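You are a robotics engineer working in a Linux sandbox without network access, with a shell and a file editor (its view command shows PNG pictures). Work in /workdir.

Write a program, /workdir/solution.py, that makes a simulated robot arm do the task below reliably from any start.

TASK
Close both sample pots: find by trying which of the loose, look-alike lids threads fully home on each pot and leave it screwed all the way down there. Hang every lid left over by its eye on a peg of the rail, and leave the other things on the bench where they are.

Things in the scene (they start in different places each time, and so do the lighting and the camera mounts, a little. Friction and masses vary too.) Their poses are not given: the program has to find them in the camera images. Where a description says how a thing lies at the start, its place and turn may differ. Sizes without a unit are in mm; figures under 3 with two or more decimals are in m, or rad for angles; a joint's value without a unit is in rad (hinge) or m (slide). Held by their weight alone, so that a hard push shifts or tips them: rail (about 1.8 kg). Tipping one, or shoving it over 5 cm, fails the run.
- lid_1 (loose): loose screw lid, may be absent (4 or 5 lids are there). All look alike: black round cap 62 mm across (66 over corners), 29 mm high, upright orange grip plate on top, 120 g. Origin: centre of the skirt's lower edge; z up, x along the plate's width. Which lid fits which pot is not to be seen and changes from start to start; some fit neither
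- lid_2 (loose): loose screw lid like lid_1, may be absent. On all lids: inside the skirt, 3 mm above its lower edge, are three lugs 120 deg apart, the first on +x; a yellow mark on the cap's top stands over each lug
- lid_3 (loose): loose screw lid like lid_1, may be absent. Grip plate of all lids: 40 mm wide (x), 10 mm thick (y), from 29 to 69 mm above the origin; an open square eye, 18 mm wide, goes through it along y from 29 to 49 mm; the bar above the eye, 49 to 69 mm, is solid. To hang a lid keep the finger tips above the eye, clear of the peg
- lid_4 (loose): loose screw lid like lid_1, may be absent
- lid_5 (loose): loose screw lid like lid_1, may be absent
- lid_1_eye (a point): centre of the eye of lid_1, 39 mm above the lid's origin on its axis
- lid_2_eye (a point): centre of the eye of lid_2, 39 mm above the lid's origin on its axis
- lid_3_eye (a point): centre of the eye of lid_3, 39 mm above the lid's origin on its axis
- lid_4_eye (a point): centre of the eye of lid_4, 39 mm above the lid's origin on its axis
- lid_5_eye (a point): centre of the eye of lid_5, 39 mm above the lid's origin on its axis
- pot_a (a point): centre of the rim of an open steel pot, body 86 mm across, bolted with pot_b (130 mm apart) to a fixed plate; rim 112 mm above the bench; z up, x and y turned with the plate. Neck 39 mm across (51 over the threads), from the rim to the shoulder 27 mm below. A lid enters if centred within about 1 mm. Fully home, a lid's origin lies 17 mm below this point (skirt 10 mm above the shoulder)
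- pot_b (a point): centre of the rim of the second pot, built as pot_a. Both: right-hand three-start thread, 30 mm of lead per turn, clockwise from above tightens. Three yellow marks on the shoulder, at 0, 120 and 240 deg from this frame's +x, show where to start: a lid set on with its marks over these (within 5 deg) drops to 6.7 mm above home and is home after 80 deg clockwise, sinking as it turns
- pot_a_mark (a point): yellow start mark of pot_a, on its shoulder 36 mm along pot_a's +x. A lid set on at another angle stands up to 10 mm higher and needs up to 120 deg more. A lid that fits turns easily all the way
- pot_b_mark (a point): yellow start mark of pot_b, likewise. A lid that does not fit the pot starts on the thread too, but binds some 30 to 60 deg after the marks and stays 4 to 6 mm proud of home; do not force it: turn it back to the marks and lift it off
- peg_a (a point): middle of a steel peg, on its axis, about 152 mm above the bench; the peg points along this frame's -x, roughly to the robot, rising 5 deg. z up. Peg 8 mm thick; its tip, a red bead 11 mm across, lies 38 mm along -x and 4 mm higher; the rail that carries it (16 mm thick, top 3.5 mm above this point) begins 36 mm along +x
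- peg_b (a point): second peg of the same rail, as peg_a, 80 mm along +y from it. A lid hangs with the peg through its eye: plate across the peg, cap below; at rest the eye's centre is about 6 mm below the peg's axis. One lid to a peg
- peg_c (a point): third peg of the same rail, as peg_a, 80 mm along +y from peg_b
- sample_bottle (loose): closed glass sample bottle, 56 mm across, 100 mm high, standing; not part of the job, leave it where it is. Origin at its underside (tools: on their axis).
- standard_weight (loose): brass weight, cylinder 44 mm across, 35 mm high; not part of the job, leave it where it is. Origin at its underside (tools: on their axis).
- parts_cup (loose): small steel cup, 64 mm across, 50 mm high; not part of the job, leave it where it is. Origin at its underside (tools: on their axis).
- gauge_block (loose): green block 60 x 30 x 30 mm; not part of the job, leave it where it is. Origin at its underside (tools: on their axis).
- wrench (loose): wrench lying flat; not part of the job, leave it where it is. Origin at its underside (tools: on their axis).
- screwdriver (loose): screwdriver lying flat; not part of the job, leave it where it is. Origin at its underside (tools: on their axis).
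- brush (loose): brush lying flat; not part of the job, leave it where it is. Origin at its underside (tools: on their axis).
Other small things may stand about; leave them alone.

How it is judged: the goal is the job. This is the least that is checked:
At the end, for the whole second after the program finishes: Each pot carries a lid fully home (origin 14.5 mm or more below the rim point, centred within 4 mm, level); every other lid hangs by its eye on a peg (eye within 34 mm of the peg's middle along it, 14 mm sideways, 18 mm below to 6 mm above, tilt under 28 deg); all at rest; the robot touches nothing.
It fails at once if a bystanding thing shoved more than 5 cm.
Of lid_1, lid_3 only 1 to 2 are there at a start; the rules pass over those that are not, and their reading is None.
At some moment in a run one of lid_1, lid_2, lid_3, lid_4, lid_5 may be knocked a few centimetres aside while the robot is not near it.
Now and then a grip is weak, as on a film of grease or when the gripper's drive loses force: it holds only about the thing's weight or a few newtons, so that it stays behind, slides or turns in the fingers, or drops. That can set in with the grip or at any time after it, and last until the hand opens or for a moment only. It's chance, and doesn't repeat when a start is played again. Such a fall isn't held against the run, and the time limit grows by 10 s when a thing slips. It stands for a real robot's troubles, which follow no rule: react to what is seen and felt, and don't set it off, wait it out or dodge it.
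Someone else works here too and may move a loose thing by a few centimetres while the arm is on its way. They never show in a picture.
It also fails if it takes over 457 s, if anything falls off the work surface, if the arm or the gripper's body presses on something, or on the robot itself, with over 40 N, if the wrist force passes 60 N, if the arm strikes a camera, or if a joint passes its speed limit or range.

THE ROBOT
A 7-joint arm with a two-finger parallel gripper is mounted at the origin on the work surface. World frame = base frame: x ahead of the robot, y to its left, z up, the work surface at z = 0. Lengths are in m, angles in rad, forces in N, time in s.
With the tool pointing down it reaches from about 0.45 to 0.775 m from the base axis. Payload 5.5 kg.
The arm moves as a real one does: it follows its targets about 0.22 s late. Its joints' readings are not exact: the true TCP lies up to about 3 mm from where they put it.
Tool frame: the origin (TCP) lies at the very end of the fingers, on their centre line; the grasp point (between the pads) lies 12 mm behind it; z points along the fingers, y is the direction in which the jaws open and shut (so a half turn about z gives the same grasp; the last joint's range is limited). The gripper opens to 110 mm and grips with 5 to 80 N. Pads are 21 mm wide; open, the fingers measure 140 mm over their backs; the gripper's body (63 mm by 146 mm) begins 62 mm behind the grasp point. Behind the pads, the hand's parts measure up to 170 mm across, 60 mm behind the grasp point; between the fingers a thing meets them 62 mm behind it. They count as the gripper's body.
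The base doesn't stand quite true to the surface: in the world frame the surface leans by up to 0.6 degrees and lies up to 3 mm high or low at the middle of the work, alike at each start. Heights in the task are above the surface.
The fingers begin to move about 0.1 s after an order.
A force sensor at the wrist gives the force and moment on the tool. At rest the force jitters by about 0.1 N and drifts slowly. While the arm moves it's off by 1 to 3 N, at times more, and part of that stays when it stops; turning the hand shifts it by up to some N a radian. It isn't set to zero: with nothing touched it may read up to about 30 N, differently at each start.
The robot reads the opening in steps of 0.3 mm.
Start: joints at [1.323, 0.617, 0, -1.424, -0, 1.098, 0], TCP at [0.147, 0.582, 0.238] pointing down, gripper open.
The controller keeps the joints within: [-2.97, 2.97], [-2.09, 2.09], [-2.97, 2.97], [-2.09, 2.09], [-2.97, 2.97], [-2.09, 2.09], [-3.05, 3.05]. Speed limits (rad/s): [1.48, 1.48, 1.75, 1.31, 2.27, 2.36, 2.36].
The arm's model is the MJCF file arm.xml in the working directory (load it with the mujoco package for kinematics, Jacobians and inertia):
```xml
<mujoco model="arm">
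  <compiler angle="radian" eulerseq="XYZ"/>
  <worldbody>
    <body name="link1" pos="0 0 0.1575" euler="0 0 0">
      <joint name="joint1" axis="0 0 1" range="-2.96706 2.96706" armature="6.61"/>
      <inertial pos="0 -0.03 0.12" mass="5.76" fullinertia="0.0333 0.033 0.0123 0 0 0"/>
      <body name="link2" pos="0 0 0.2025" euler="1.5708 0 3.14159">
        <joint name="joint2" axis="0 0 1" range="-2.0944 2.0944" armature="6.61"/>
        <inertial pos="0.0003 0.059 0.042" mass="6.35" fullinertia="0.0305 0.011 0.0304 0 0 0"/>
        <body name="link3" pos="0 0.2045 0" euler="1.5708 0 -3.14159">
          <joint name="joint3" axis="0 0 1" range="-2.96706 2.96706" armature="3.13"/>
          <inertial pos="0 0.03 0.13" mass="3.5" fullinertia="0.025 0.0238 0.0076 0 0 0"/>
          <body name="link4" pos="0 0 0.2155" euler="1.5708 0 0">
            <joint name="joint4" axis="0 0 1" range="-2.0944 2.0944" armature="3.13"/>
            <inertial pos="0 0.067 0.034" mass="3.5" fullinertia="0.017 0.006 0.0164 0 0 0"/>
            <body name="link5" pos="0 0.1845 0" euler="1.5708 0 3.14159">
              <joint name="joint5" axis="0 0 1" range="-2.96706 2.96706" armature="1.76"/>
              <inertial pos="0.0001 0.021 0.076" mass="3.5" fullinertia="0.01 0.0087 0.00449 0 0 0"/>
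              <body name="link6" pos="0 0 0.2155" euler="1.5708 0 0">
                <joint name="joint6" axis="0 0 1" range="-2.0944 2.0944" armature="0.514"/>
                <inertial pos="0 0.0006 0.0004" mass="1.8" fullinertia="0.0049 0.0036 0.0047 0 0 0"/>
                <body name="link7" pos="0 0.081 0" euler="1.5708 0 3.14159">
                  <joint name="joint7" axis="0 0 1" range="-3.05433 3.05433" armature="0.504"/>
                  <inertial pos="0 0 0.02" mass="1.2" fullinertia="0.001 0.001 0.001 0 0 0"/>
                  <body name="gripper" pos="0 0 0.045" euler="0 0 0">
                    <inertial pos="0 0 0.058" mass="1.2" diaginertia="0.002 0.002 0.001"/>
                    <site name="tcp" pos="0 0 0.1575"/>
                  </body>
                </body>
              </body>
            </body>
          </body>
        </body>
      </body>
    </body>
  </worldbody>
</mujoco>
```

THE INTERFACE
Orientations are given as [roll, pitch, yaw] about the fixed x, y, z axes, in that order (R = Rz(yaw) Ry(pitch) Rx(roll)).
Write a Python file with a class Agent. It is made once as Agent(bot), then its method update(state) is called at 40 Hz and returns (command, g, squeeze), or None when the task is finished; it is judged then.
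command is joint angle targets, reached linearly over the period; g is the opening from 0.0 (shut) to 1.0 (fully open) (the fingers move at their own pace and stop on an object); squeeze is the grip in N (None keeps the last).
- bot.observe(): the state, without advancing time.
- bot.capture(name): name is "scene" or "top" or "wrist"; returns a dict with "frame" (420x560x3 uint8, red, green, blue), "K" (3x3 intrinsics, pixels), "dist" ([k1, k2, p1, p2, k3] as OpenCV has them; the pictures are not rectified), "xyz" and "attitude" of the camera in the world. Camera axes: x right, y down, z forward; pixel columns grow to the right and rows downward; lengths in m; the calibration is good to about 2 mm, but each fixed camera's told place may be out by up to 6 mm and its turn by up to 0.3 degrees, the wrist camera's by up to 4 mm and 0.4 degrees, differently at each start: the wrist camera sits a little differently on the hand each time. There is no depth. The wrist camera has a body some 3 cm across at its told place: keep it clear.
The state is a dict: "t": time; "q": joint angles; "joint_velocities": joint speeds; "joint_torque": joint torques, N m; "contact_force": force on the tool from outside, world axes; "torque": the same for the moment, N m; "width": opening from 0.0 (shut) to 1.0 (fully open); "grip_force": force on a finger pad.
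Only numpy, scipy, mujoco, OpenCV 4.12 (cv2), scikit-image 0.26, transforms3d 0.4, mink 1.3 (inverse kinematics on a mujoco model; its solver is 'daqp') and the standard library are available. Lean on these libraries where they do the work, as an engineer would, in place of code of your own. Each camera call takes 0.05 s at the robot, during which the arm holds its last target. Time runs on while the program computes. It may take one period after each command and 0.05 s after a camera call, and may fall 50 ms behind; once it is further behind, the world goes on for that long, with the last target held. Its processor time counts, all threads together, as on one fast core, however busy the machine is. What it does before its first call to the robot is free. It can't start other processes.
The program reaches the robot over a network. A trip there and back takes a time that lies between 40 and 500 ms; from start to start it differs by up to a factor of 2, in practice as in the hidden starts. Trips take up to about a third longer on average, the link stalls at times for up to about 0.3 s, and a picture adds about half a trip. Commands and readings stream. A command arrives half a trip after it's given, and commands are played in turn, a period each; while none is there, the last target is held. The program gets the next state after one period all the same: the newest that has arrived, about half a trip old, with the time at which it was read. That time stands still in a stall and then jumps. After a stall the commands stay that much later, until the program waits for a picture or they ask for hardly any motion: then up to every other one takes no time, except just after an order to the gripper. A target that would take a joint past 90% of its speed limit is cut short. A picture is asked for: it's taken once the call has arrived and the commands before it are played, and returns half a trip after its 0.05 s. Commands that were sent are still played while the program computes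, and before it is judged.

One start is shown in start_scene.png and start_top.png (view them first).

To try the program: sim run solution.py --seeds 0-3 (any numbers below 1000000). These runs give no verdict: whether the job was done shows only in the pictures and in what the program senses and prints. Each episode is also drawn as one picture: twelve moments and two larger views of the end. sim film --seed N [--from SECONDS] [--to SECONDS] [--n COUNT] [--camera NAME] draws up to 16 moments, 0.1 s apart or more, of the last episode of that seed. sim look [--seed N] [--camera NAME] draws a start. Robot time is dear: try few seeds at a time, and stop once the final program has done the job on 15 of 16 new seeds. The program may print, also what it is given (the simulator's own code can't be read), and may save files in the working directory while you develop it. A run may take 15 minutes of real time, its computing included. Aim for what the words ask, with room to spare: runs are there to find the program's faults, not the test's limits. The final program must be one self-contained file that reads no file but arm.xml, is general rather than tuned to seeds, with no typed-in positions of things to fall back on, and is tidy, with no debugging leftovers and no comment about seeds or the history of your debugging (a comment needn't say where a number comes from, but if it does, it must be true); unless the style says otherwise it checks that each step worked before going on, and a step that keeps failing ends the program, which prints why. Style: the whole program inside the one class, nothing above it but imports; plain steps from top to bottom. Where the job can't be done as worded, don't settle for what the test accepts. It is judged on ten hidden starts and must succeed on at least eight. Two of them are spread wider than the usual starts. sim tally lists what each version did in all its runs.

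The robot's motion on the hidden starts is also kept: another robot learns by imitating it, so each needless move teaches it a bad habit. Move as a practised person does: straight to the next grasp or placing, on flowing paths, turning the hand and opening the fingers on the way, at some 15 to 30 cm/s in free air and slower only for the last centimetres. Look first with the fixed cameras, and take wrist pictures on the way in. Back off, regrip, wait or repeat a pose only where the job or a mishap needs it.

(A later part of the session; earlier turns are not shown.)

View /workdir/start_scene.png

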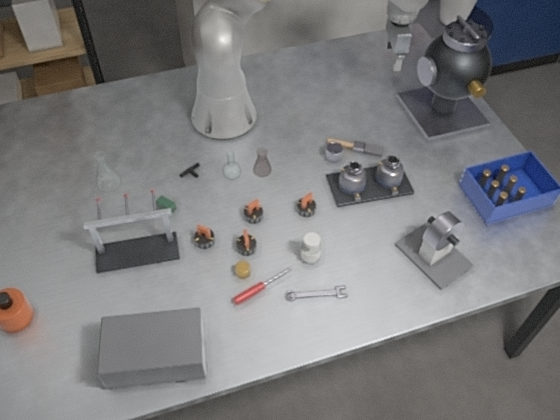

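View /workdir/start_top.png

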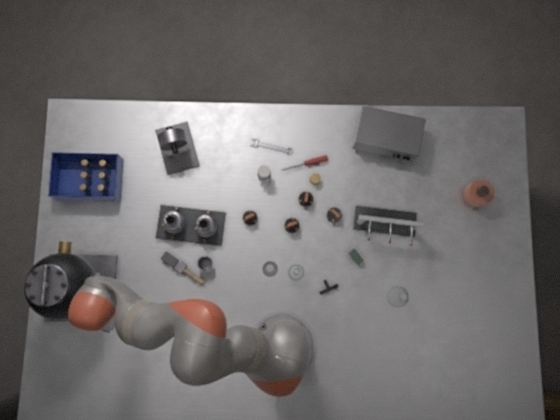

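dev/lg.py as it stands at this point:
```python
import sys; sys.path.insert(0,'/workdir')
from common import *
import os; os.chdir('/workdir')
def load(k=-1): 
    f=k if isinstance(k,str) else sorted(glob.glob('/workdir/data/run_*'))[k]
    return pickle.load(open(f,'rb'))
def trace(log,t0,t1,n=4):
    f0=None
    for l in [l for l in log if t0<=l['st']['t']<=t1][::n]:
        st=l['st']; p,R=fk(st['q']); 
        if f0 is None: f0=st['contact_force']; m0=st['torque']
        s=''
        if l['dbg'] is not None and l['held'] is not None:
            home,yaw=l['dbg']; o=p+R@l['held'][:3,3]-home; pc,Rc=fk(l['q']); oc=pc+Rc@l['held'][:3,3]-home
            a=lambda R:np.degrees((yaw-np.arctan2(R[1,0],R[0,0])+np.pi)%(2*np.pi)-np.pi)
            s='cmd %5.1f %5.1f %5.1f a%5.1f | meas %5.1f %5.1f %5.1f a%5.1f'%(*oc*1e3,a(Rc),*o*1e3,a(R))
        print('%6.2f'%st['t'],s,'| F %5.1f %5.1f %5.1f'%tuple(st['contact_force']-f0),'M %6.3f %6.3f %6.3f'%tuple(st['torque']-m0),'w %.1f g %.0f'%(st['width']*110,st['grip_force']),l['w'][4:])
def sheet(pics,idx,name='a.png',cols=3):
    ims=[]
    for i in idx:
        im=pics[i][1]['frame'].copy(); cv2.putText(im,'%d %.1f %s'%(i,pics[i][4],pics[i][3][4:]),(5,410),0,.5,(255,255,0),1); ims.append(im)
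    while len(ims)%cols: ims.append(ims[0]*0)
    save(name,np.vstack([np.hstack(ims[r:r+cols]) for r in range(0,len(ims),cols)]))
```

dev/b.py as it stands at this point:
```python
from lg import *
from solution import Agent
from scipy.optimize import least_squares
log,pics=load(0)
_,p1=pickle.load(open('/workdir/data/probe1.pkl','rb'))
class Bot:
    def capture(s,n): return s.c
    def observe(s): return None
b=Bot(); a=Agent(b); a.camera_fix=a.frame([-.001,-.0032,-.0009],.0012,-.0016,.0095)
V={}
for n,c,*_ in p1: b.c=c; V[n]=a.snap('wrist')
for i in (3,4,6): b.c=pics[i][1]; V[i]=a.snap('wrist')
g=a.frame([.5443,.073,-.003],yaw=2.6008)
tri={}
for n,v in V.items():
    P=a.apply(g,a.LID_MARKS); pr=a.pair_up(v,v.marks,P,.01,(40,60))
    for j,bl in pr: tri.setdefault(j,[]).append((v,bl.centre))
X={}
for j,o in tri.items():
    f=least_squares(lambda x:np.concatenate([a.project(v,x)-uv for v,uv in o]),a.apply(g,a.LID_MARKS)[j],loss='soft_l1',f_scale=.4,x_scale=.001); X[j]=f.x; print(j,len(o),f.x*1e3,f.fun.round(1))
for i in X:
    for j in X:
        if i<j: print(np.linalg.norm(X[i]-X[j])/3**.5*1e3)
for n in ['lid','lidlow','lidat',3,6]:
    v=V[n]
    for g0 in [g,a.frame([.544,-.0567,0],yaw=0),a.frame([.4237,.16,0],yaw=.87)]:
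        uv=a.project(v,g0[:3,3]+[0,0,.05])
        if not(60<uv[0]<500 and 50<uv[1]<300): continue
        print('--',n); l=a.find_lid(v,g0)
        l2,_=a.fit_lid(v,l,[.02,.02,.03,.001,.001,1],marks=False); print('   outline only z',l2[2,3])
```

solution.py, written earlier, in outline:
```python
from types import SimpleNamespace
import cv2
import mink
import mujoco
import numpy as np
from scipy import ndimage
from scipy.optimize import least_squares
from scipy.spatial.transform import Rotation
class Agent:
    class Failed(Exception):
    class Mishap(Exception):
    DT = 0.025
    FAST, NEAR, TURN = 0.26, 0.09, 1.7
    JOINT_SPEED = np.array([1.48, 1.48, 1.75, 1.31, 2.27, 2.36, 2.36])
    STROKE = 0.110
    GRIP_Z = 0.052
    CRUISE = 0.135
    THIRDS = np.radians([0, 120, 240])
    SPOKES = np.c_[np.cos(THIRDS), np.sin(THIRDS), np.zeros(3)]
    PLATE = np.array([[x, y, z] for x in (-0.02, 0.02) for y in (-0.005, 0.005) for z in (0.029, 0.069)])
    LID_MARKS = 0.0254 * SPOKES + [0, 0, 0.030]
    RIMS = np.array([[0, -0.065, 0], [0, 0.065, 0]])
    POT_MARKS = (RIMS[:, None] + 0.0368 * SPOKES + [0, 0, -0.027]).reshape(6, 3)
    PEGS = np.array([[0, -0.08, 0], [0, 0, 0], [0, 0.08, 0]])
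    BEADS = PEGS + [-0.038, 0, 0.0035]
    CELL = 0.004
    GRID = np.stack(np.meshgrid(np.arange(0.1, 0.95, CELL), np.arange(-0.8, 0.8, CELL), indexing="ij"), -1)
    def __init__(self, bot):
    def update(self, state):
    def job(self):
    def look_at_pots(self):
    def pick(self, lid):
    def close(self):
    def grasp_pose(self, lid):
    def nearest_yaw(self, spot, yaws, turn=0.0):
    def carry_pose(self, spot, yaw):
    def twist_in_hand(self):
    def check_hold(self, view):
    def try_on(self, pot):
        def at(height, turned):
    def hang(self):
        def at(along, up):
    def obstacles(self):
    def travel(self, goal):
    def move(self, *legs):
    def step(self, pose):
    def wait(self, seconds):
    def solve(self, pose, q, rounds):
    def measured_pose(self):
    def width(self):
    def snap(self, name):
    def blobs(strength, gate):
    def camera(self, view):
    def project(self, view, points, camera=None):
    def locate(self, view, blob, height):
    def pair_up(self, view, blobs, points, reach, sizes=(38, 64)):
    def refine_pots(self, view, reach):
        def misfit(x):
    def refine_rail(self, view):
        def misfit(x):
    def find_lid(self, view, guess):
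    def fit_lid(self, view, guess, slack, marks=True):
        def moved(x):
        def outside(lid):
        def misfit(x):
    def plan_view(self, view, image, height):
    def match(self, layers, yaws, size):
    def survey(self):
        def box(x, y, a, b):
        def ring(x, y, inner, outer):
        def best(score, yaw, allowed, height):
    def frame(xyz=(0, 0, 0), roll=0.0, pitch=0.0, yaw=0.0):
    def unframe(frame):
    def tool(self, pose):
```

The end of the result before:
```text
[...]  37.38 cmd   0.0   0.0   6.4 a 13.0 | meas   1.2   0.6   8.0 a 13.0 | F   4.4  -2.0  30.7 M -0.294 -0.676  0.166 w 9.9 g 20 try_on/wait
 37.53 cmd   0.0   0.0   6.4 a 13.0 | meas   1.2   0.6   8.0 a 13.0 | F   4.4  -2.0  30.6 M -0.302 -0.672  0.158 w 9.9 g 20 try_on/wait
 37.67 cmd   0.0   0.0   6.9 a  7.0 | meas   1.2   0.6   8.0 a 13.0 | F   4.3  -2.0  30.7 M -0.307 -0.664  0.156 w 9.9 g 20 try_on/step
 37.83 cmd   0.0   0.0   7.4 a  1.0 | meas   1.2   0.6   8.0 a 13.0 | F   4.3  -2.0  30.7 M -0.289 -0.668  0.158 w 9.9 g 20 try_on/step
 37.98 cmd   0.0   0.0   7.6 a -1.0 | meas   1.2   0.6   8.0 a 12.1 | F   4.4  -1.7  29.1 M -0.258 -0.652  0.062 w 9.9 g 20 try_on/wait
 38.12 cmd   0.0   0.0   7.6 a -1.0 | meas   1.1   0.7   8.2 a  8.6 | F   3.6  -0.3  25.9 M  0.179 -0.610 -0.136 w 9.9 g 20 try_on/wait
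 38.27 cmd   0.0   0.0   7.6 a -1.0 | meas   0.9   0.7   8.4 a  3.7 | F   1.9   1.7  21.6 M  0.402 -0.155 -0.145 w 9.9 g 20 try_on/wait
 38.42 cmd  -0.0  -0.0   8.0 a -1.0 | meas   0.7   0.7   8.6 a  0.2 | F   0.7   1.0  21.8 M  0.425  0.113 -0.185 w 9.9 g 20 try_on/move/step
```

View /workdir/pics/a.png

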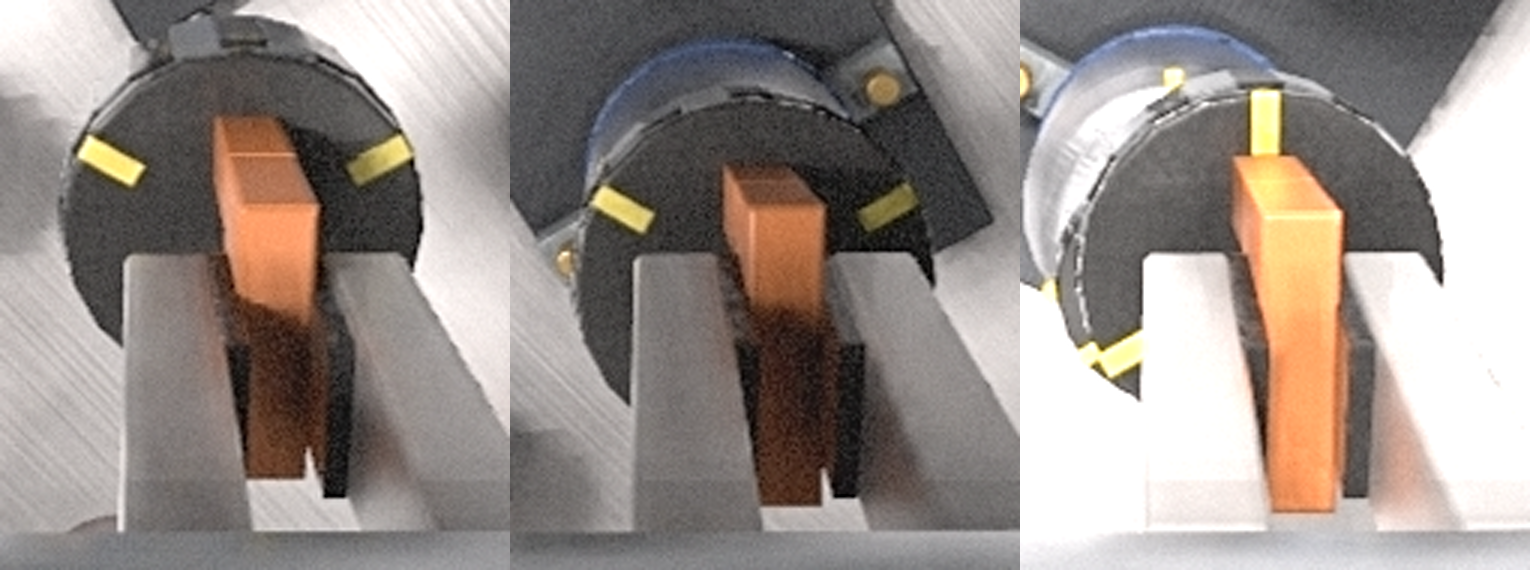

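```bash
cd /workdir/dev; python -c "
from lg import *
from solution import Agent
log,pics=load()
trace(log,10.9,19,8)
class Bot:
    def capture(s,n): return s.c
    def observe(s): return None
b=Bot(); a=Agent(b); a.camera_fix=a.frame([-.001,-.0032,-.0009],.0012,-.0016,.0095)
for k,i in ((0,5),(1,5)):
    log,pics=load(k); b.c=pics[i][1]; v=a.snap('wrist'); home,yaw=[l['dbg'] for l in log[:pics[i][2]]][-1]
    p,R=fk(log[pics[i][2]-1]['q']); g=a.frame(home,yaw=np.arctan2(R[1,0],R[0,0]))
    for mk in (True,False):
        l,m=a.fit_lid(v,g,[.02,.02,.02,.003,.003,1],mk); print((l[:3,3]-[.5368,.3227,.0943]-.065*np.array([-np.sin(.197),-np.cos(.197),0]))*1e3,np.degrees(-.197-a.yaw_of(l))%120)
"
```

```text
 10.91 cmd  -0.0  -0.0  23.0 a  0.0 | meas  -0.1  -0.1  25.2 a -0.0 | F   0.0   0.0   0.0 M  0.000  0.000  0.000 w 9.9 g 20 try_on/wait
 11.12 cmd  -0.0  -0.0  23.0 a  0.0 | meas  -0.1  -0.0  23.3 a -0.0 | F  -0.6  -0.2   0.1 M -0.006  0.003 -0.007 w 9.9 g 20 try_on/wait
 11.32 cmd  -0.0  -0.0  22.4 a  0.0 | meas  -0.0  -0.0  23.0 a -0.0 | F  -0.7  -0.2   0.0 M -0.005  0.013 -0.007 w 9.9 g 20 try_on/step
 11.52 cmd  -0.0  -0.0  21.4 a  0.0 | meas  -0.0  -0.0  23.0 a  0.0 | F  -0.6  -0.1   0.1 M -0.005  0.016 -0.005 w 9.9 g 20 try_on/step
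 11.72 cmd  -0.0  -0.0  20.4 a  0.0 | meas  -0.0  -0.0  22.6 a -0.0 | F  -0.5  -0.1   0.3 M -0.012  0.008  0.006 w 9.9 g 20 try_on/step
 11.92 cmd  -0.0  -0.0  19.4 a  0.0 | meas  -0.0  -0.0  21.8 a  0.0 | F   0.0  -0.0   0.3 M -0.007 -0.005  0.003 w 9.9 g 20 try_on/step
 12.11 cmd  -0.0  -0.0  18.4 a  0.0 | meas  -0.0  -0.0  20.9 a -0.0 | F  -0.1  -0.1   0.3 M -0.005 -0.007  0.003 w 9.9 g 20 try_on/step
 12.31 cmd  -0.0  -0.0  17.4 a  0.0 | meas  -0.0  -0.0  19.9 a -0.0 | F  -0.5   0.2   0.4 M  0.003  0.000  0.002 w 9.9 g 20 try_on/step
 12.53 cmd  -0.0  -0.0  16.4 a  0.0 | meas  -0.0  -0.0  18.8 a -0.0 | F  -0.3   0.3   0.4 M -0.001 -0.004  0.003 w 9.9 g 20 try_on/step
 12.68 cmd  -0.0  -0.0  15.4 a  0.0 | meas  -0.0  -0.0  18.0 a  0.0 | F  -0.3   0.1   0.4 M -0.005 -0.001 -0.000 w 9.9 g 20 try_on/step
 12.92 cmd  -0.0  -0.0  14.4 a  0.0 | meas  -0.0  -0.0  16.8 a  0.0 | F  -0.2  -0.1   0.5 M -0.006 -0.003 -0.000 w 9.9 g 20 try_on/step
 13.12 cmd  -0.0  -0.0  13.4 a  0.0 | meas  -0.0  -0.0  15.8 a -0.0 | F  -0.2   0.1   0.6 M -0.010 -0.007  0.000 w 9.9 g 20 try_on/step
 13.31 cmd  -0.0  -0.0  12.4 a  0.0 | meas  -0.0  -0.0  14.9 a -0.0 | F  -0.4  -0.3   0.4 M -0.014  0.002  0.002 w 9.9 g 20 try_on/step
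 13.52 cmd  -0.0  -0.0  11.4 a  0.0 | meas  -0.0  -0.0  13.8 a  0.0 | F  -0.8   0.3   0.7 M -0.010  0.010 -0.007 w 9.9 g 20 try_on/step
 13.70 cmd  -0.0  -0.0  10.4 a  0.0 | meas  -0.0  -0.0  12.9 a  0.0 | F  -0.4  -0.2   0.5 M -0.010 -0.002 -0.006 w 9.9 g 20 try_on/step
 13.92 cmd  -0.0  -0.0   9.4 a  0.0 | meas  -0.0  -0.0  11.8 a  0.0 | F  -0.6   0.0   0.5 M -0.007 -0.010 -0.003 w 9.9 g 20 try_on/step
 14.11 cmd  -0.0  -0.0   8.4 a  0.0 | meas  -0.0  -0.0  10.9 a  0.0 | F  -0.5   0.3   0.7 M -0.003 -0.015 -0.001 w 9.9 g 20 try_on/step
 14.32 cmd  -0.0  -0.0   7.5 a  0.0 | meas  -0.0  -0.0   9.8 a  0.0 | F  -0.6   0.2   0.7 M -0.006 -0.011 -0.002 w 9.9 g 20 try_on/wait
 14.52 cmd  -0.0  -0.0   7.5 a  0.0 | meas   0.0  -0.0   8.9 a  0.0 | F  -0.8  -0.4   3.2 M -0.087  0.057 -0.017 w 9.9 g 20 try_on/wait
 14.70 cmd  -0.0  -0.0   7.5 a  0.0 | meas   0.0  -0.0   8.0 a  0.0 | F  -0.6  -0.3   2.8 M -0.065  0.021 -0.016 w 9.9 g 20 try_on/wait
 14.92 cmd   0.0   0.0   7.5 a  0.5 | meas   0.0   0.0   7.6 a  0.0 | F  -0.4  -0.4   2.9 M -0.057  0.009 -0.014 w 9.9 g 20 try_on/step
 15.12 cmd   0.0   0.0   7.1 a  4.5 | meas   0.0   0.0   7.6 a  0.0 | F  -0.5  -0.3   3.0 M -0.061  0.014 -0.011 w 9.9 g 20 try_on/step
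 15.31 cmd   0.0   0.0   6.8 a  8.5 | meas   0.0   0.0   7.5 a  0.3 | F  -0.6  -0.3   2.8 M -0.034  0.006  0.001 w 9.9 g 20 try_on/step
 15.52 cmd   0.0   0.0   6.5 a 12.5 | meas   0.0   0.0   7.3 a  3.1 | F  -1.0  -0.3   3.1 M -0.034  0.014 -0.005 w 9.9 g 20 try_on/step
 15.71 cmd   0.0   0.0   6.1 a 16.5 | meas   0.0   0.0   7.0 a  6.8 | F   0.2   0.2   3.7 M -0.008 -0.013  0.000 w 9.9 g 20 try_on/step
 15.92 cmd   0.0   0.0   5.8 a 20.5 | meas   0.0   0.0   6.7 a 10.7 | F  -0.2   0.4   2.7 M  0.020  0.001 -0.002 w 9.9 g 20 try_on/step
 16.12 cmd   0.0   0.0   5.5 a 24.5 | meas   0.0   0.0   6.4 a 14.4 | F  -0.3  -0.1   2.9 M -0.026 -0.006 -0.019 w 9.9 g 20 try_on/step
 16.32 cmd   0.0   0.0   5.1 a 28.5 | meas   0.0   0.0   6.0 a 18.3 | F  -0.5  -0.1   2.8 M -0.022  0.004 -0.006 w 9.9 g 20 try_on/step
 16.52 cmd   0.0   0.0   4.8 a 32.5 | meas   0.0   0.0   5.7 a 22.2 | F  -0.3   0.1   2.7 M -0.032 -0.017 -0.015 w 9.9 g 20 try_on/step
 16.72 cmd   0.0   0.0   4.5 a 36.5 | meas   0.0   0.0   5.4 a 26.0 | F  -0.5   0.3   2.2 M -0.021 -0.024 -0.019 w 9.9 g 20 try_on/step
 16.90 cmd   0.0   0.0   4.1 a 40.5 | meas   0.0   0.0   5.1 a 29.2 | F   0.4  -0.4   2.9 M -0.041 -0.035 -0.014 w 9.9 g 20 try_on/step
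 17.12 cmd   0.0   0.0   3.8 a 44.5 | meas   0.0   0.0   4.8 a 33.4 | F  -0.2  -0.1   3.4 M -0.030 -0.029 -0.023 w 9.9 g 20 try_on/step
 17.31 cmd   0.0   0.0   3.5 a 48.5 | meas   0.0   0.0   4.5 a 37.2 | F  -0.8  -0.4   2.7 M -0.046 -0.028 -0.021 w 9.9 g 20 try_on/step
 17.51 cmd   0.0   0.0   3.1 a 52.5 | meas   0.0   0.0   4.1 a 41.2 | F  -0.3  -0.7   1.6 M -0.044 -0.047 -0.023 w 9.9 g 20 try_on/step
 17.69 cmd   0.0   0.0   2.8 a 56.5 | meas   0.0   0.0   3.8 a 44.9 | F  -0.7  -0.1   2.3 M -0.027 -0.049 -0.032 w 9.9 g 20 try_on/step
 17.92 cmd   0.0   0.0   2.5 a 60.5 | meas   0.0   0.0   3.4 a 49.4 | F   0.1  -0.0   2.3 M -0.036 -0.069 -0.034 w 9.9 g 20 try_on/step
 18.11 cmd   0.0   0.0   2.1 a 64.5 | meas   0.0   0.0   3.1 a 53.2 | F  -0.3  -0.4   2.4 M -0.039 -0.064 -0.025 w 9.9 g 20 try_on/step
 18.31 cmd   0.0   0.0   1.8 a 68.5 | meas   0.0   0.0   2.8 a 57.2 | F  -0.0  -0.9   2.9 M -0.055 -0.072 -0.042 w 9.9 g 20 try_on/step
 18.52 cmd   0.0   0.0   1.5 a 72.5 | meas   0.0   0.0   2.4 a 61.4 | F  -0.4  -0.7   2.9 M -0.070 -0.065 -0.035 w 9.9 g 20 try_on/step
 18.72 cmd   0.0   0.0   1.1 a 76.5 | meas   0.0   0.0   2.1 a 65.4 | F  -0.5  -0.6   2.2 M -0.058 -0.052 -0.047 w 9.9 g 20 try_on/step
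 18.92 cmd   0.0   0.0   0.8 a 80.5 | meas   0.0   0.0   1.8 a 69.4 | F   0.3  -0.7   2.6 M -0.061 -0.082 -0.040 w 9.9 g 20 try_on/step
   fit [(1, 62), (2, 45)] [-2.8314  0.1824 -0.1015 -0.2224] 0.11155930501989814
[0.77   0.9457 1.3679] 97.26169133016242
   fit [] [] 0.19518113318575842
[ 0.4892  0.3046 -0.7965] 97.64913469828015
   fit [(1, 46), (2, 46)] [ 0.9441 -0.2224  0.1685  0.117 ] 0.5172203079478834
[ 1.6049 -1.4564  3.7285] 116.82657180475482
   fit [] [] 0.8377365096062193
[ 1.3471 -2.2304  5.5636] 117.06656070168567
```

```bash
cd /workdir/dev; cat > c.py <<'E'
from lg import *
from solution import Agent
import io,contextlib
class Bot:
    def __init__(s,o): s.o=o
    def capture(s,n): return s.o[n]
    def observe(s): return s.o['st']
def gap(a,pose,opening,balls):
    w=opening/2+.03
    B=np.array([[[-.013,-w,-.074],[.013,w,0]],[[-.032,-max(w,.074),-.16],[.032,max(w,.074),-.072]],[[-.085,-.003,-.156],[0,.034,-.12]],[[-.065,-.065,-.36],[.065,.065,-.16]]])
    P=a.apply(np.linalg.inv(a.tool(pose)),balls[:,:3])[:,None]
    return (np.linalg.norm(P-np.clip(P,B[:,0],B[:,1]),axis=2)-balls[:,3:]).min()
def reach(a,pose):
    T=a.tool(pose); w=T[:3,3]-.2835*T[:3,2]; d=np.linalg.norm(w-[0,0,.36]); return .42<d<.8
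def best(a,p,yaw,balls):
    out=[]
    for name,yaws,op,z,offs in (('thick',yaw+np.array([0,np.pi]),.03,.06,(0,.012,-.012)),('wide',yaw+np.array([.5,1.5])*np.pi,.06,.06,(0,)),('cap',np.arange(24)*np.pi/12,.08,.02,(0,))):
        r=None
        for t in (0,10,-10,20,-20,30,-30,40,-40,50,-50):
            for y in yaws:
                for o in offs:
                    pose=np.r_[p[0]+o*np.cos(y),p[1]+o*np.sin(y),z,y,np.radians(t)]; ax=a.tool(pose)[:3,2]; pose[:3]+=.008*ax
                    if r is None and reach(a,pose) and min(gap(a,pose-np.r_[ax*s,0,0],op,balls) for s in (0,.02,.04))>.007: r=(t,o)
        out.append((name,r))
    return out
rng=np.random.default_rng(0); rails=[]
for i,f in enumerate(sorted(glob.glob('/workdir/data/start_*'))):
    o=pickle.load(open(f,'rb')); a=Agent(Bot(o)); a.state=o['st']; a.q=o['st']['q']; a.pose=a.measured_pose()
    with contextlib.redirect_stdout(io.StringIO()): a.survey()
    balls=a.obstacles(); rails.append(a.rail)
    for l in a.lids:
        p=l.frame[:3,3]; loc=a.apply(np.linalg.inv(a.rail),p)
        if p[0]<.3: print(i,'false',p); continue
        g=max(gap(a,np.r_[p[:2],.052,a.yaw_of(l.frame)+k,0],.04,balls) for k in (0,np.pi))
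        if g<.025: print(i,p[:2],loc[:2],round(g,3),best(a,p,a.yaw_of(l.frame),balls) if g<.008 else '')
print('random'); n=np.zeros(5)
for k in range(150):
    a.rail=rails[k%24]; balls=a.obstacles(); loc=[rng.uniform(-.12,-.04),rng.uniform(-.05,.18),0]; p=a.apply(a.rail,loc)
    if np.hypot(*p[:2])<.43: continue
    b=best(a,p,rng.uniform(0,3.14),balls); ok=[r is not None for _,r in b]; n+=[1,b[0][1]==(0,0),ok[0] or ok[1],ok[2],any(ok)]
    if not any(ok): print(np.array(loc),np.hypot(*p[:2]))
print(n)
E
python c.py
```

```text
1 [ 0.5  -0.18] [-0.0526  0.0712] -0.006 [('thick', (30, -0.012)), ('wide', (20, 0)), ('cap', (20, 0))]
2 false [0.232 0.78  0.   ]
3 false [0.22  0.776 0.   ]
3 [ 0.556 -0.268] [-0.0639 -0.0088] -0.006 [('thick', (40, -0.012)), ('wide', (50, 0)), ('cap', (10, 0))]
4 false [0.228 0.78  0.   ]
5 [ 0.44  -0.244] [-0.0523  0.0377] -0.006 [('thick', None), ('wide', (40, 0)), ('cap', (20, 0))]
6 [ 0.5   -0.188] [-0.0643  0.1154] -0.006 [('thick', (10, -0.012)), ('wide', (10, 0)), ('cap', (10, 0))]
7 [ 0.62  -0.084] [-0.0734  0.1132] -0.006 [('thick', (10, -0.012)), ('wide', (10, 0)), ('cap', (0, 0))]
8 [ 0.584 -0.076] [-0.0538  0.1388] -0.006 [('thick', (30, 0)), ('wide', (0, 0)), ('cap', (0, 0))]
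10 [ 0.512 -0.208] [0.0621 0.1915] 0.004 [('thick', (0, 0.012)), ('wide', (0, 0)), ('cap', (0, 0))]
15 [ 0.536 -0.176] [0.0412 0.2015] 0.009 
16 [ 0.508 -0.144] [-0.0639  0.1489] -0.006 [('thick', (20, 0)), ('wide', (0, 0)), ('cap', (0, 0))]
16 [ 0.596 -0.096] [0.0215 0.2014] 0.003 [('thick', (20, -0.012)), ('wide', (0, 0)), ('cap', (0, 0))]
17 [ 0.556 -0.068] [-0.0735  0.125 ] -0.006 [('thick', (30, 0)), ('wide', (0, 0)), ('cap', (0, 0))]
18 [ 0.664 -0.032] [-0.0228  0.1948] 0.023 
23 [ 0.468 -0.136] [-0.0646  0.1499] 0.024 
random
[146.  44. 143. 146. 146.]
```

```bash
cd /workdir/dev; cat > b.py <<'E'
from lg import *
from solution import Agent
from scipy import ndimage
class Bot:
    def capture(s,n): return s.c
    def observe(s): return None
b=Bot(); a=Agent(b); tiles=[]
fs=sorted(glob.glob('/workdir/data/start_*'))
for i in (1,3,5,7,11,14,17,20,21):
    b.c=pickle.load(open(fs[i],'rb'))['top']; v=a.snap('top')
    im=a.plan_view(v,v.rgb,.02); sm=cv2.GaussianBlur(im,(0,0),1)
    bg=cv2.medianBlur(np.clip(sm,0,255).astype('u1'),41).astype('f4')
    d=(abs(sm-bg)/(bg+10)).max(2)
    t=np.clip(im,0,255).astype('u1').copy(); t[d>.06,2]=255; t[d>.12,1]=255
    tiles.append(cv2.resize(t[::-1,::-1][30:180,70:330],None,fx=2,fy=2))
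save('a.png',np.vstack([np.hstack(tiles[r*3:r*3+3]) for r in range(3)]))
E
python b.py
```

View /workdir/pics/a.png

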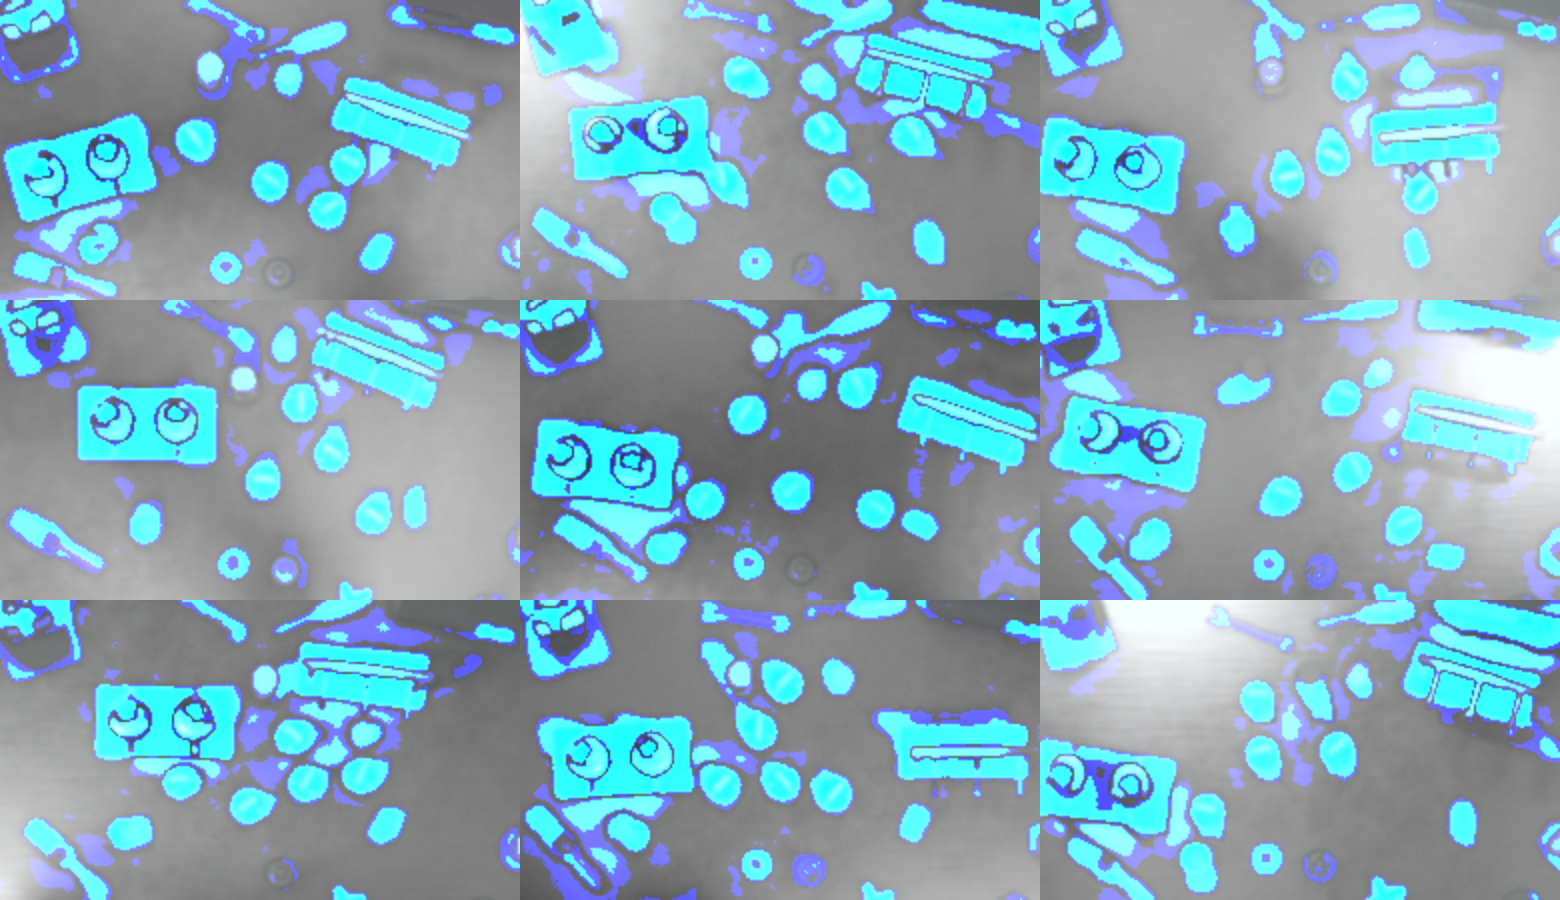

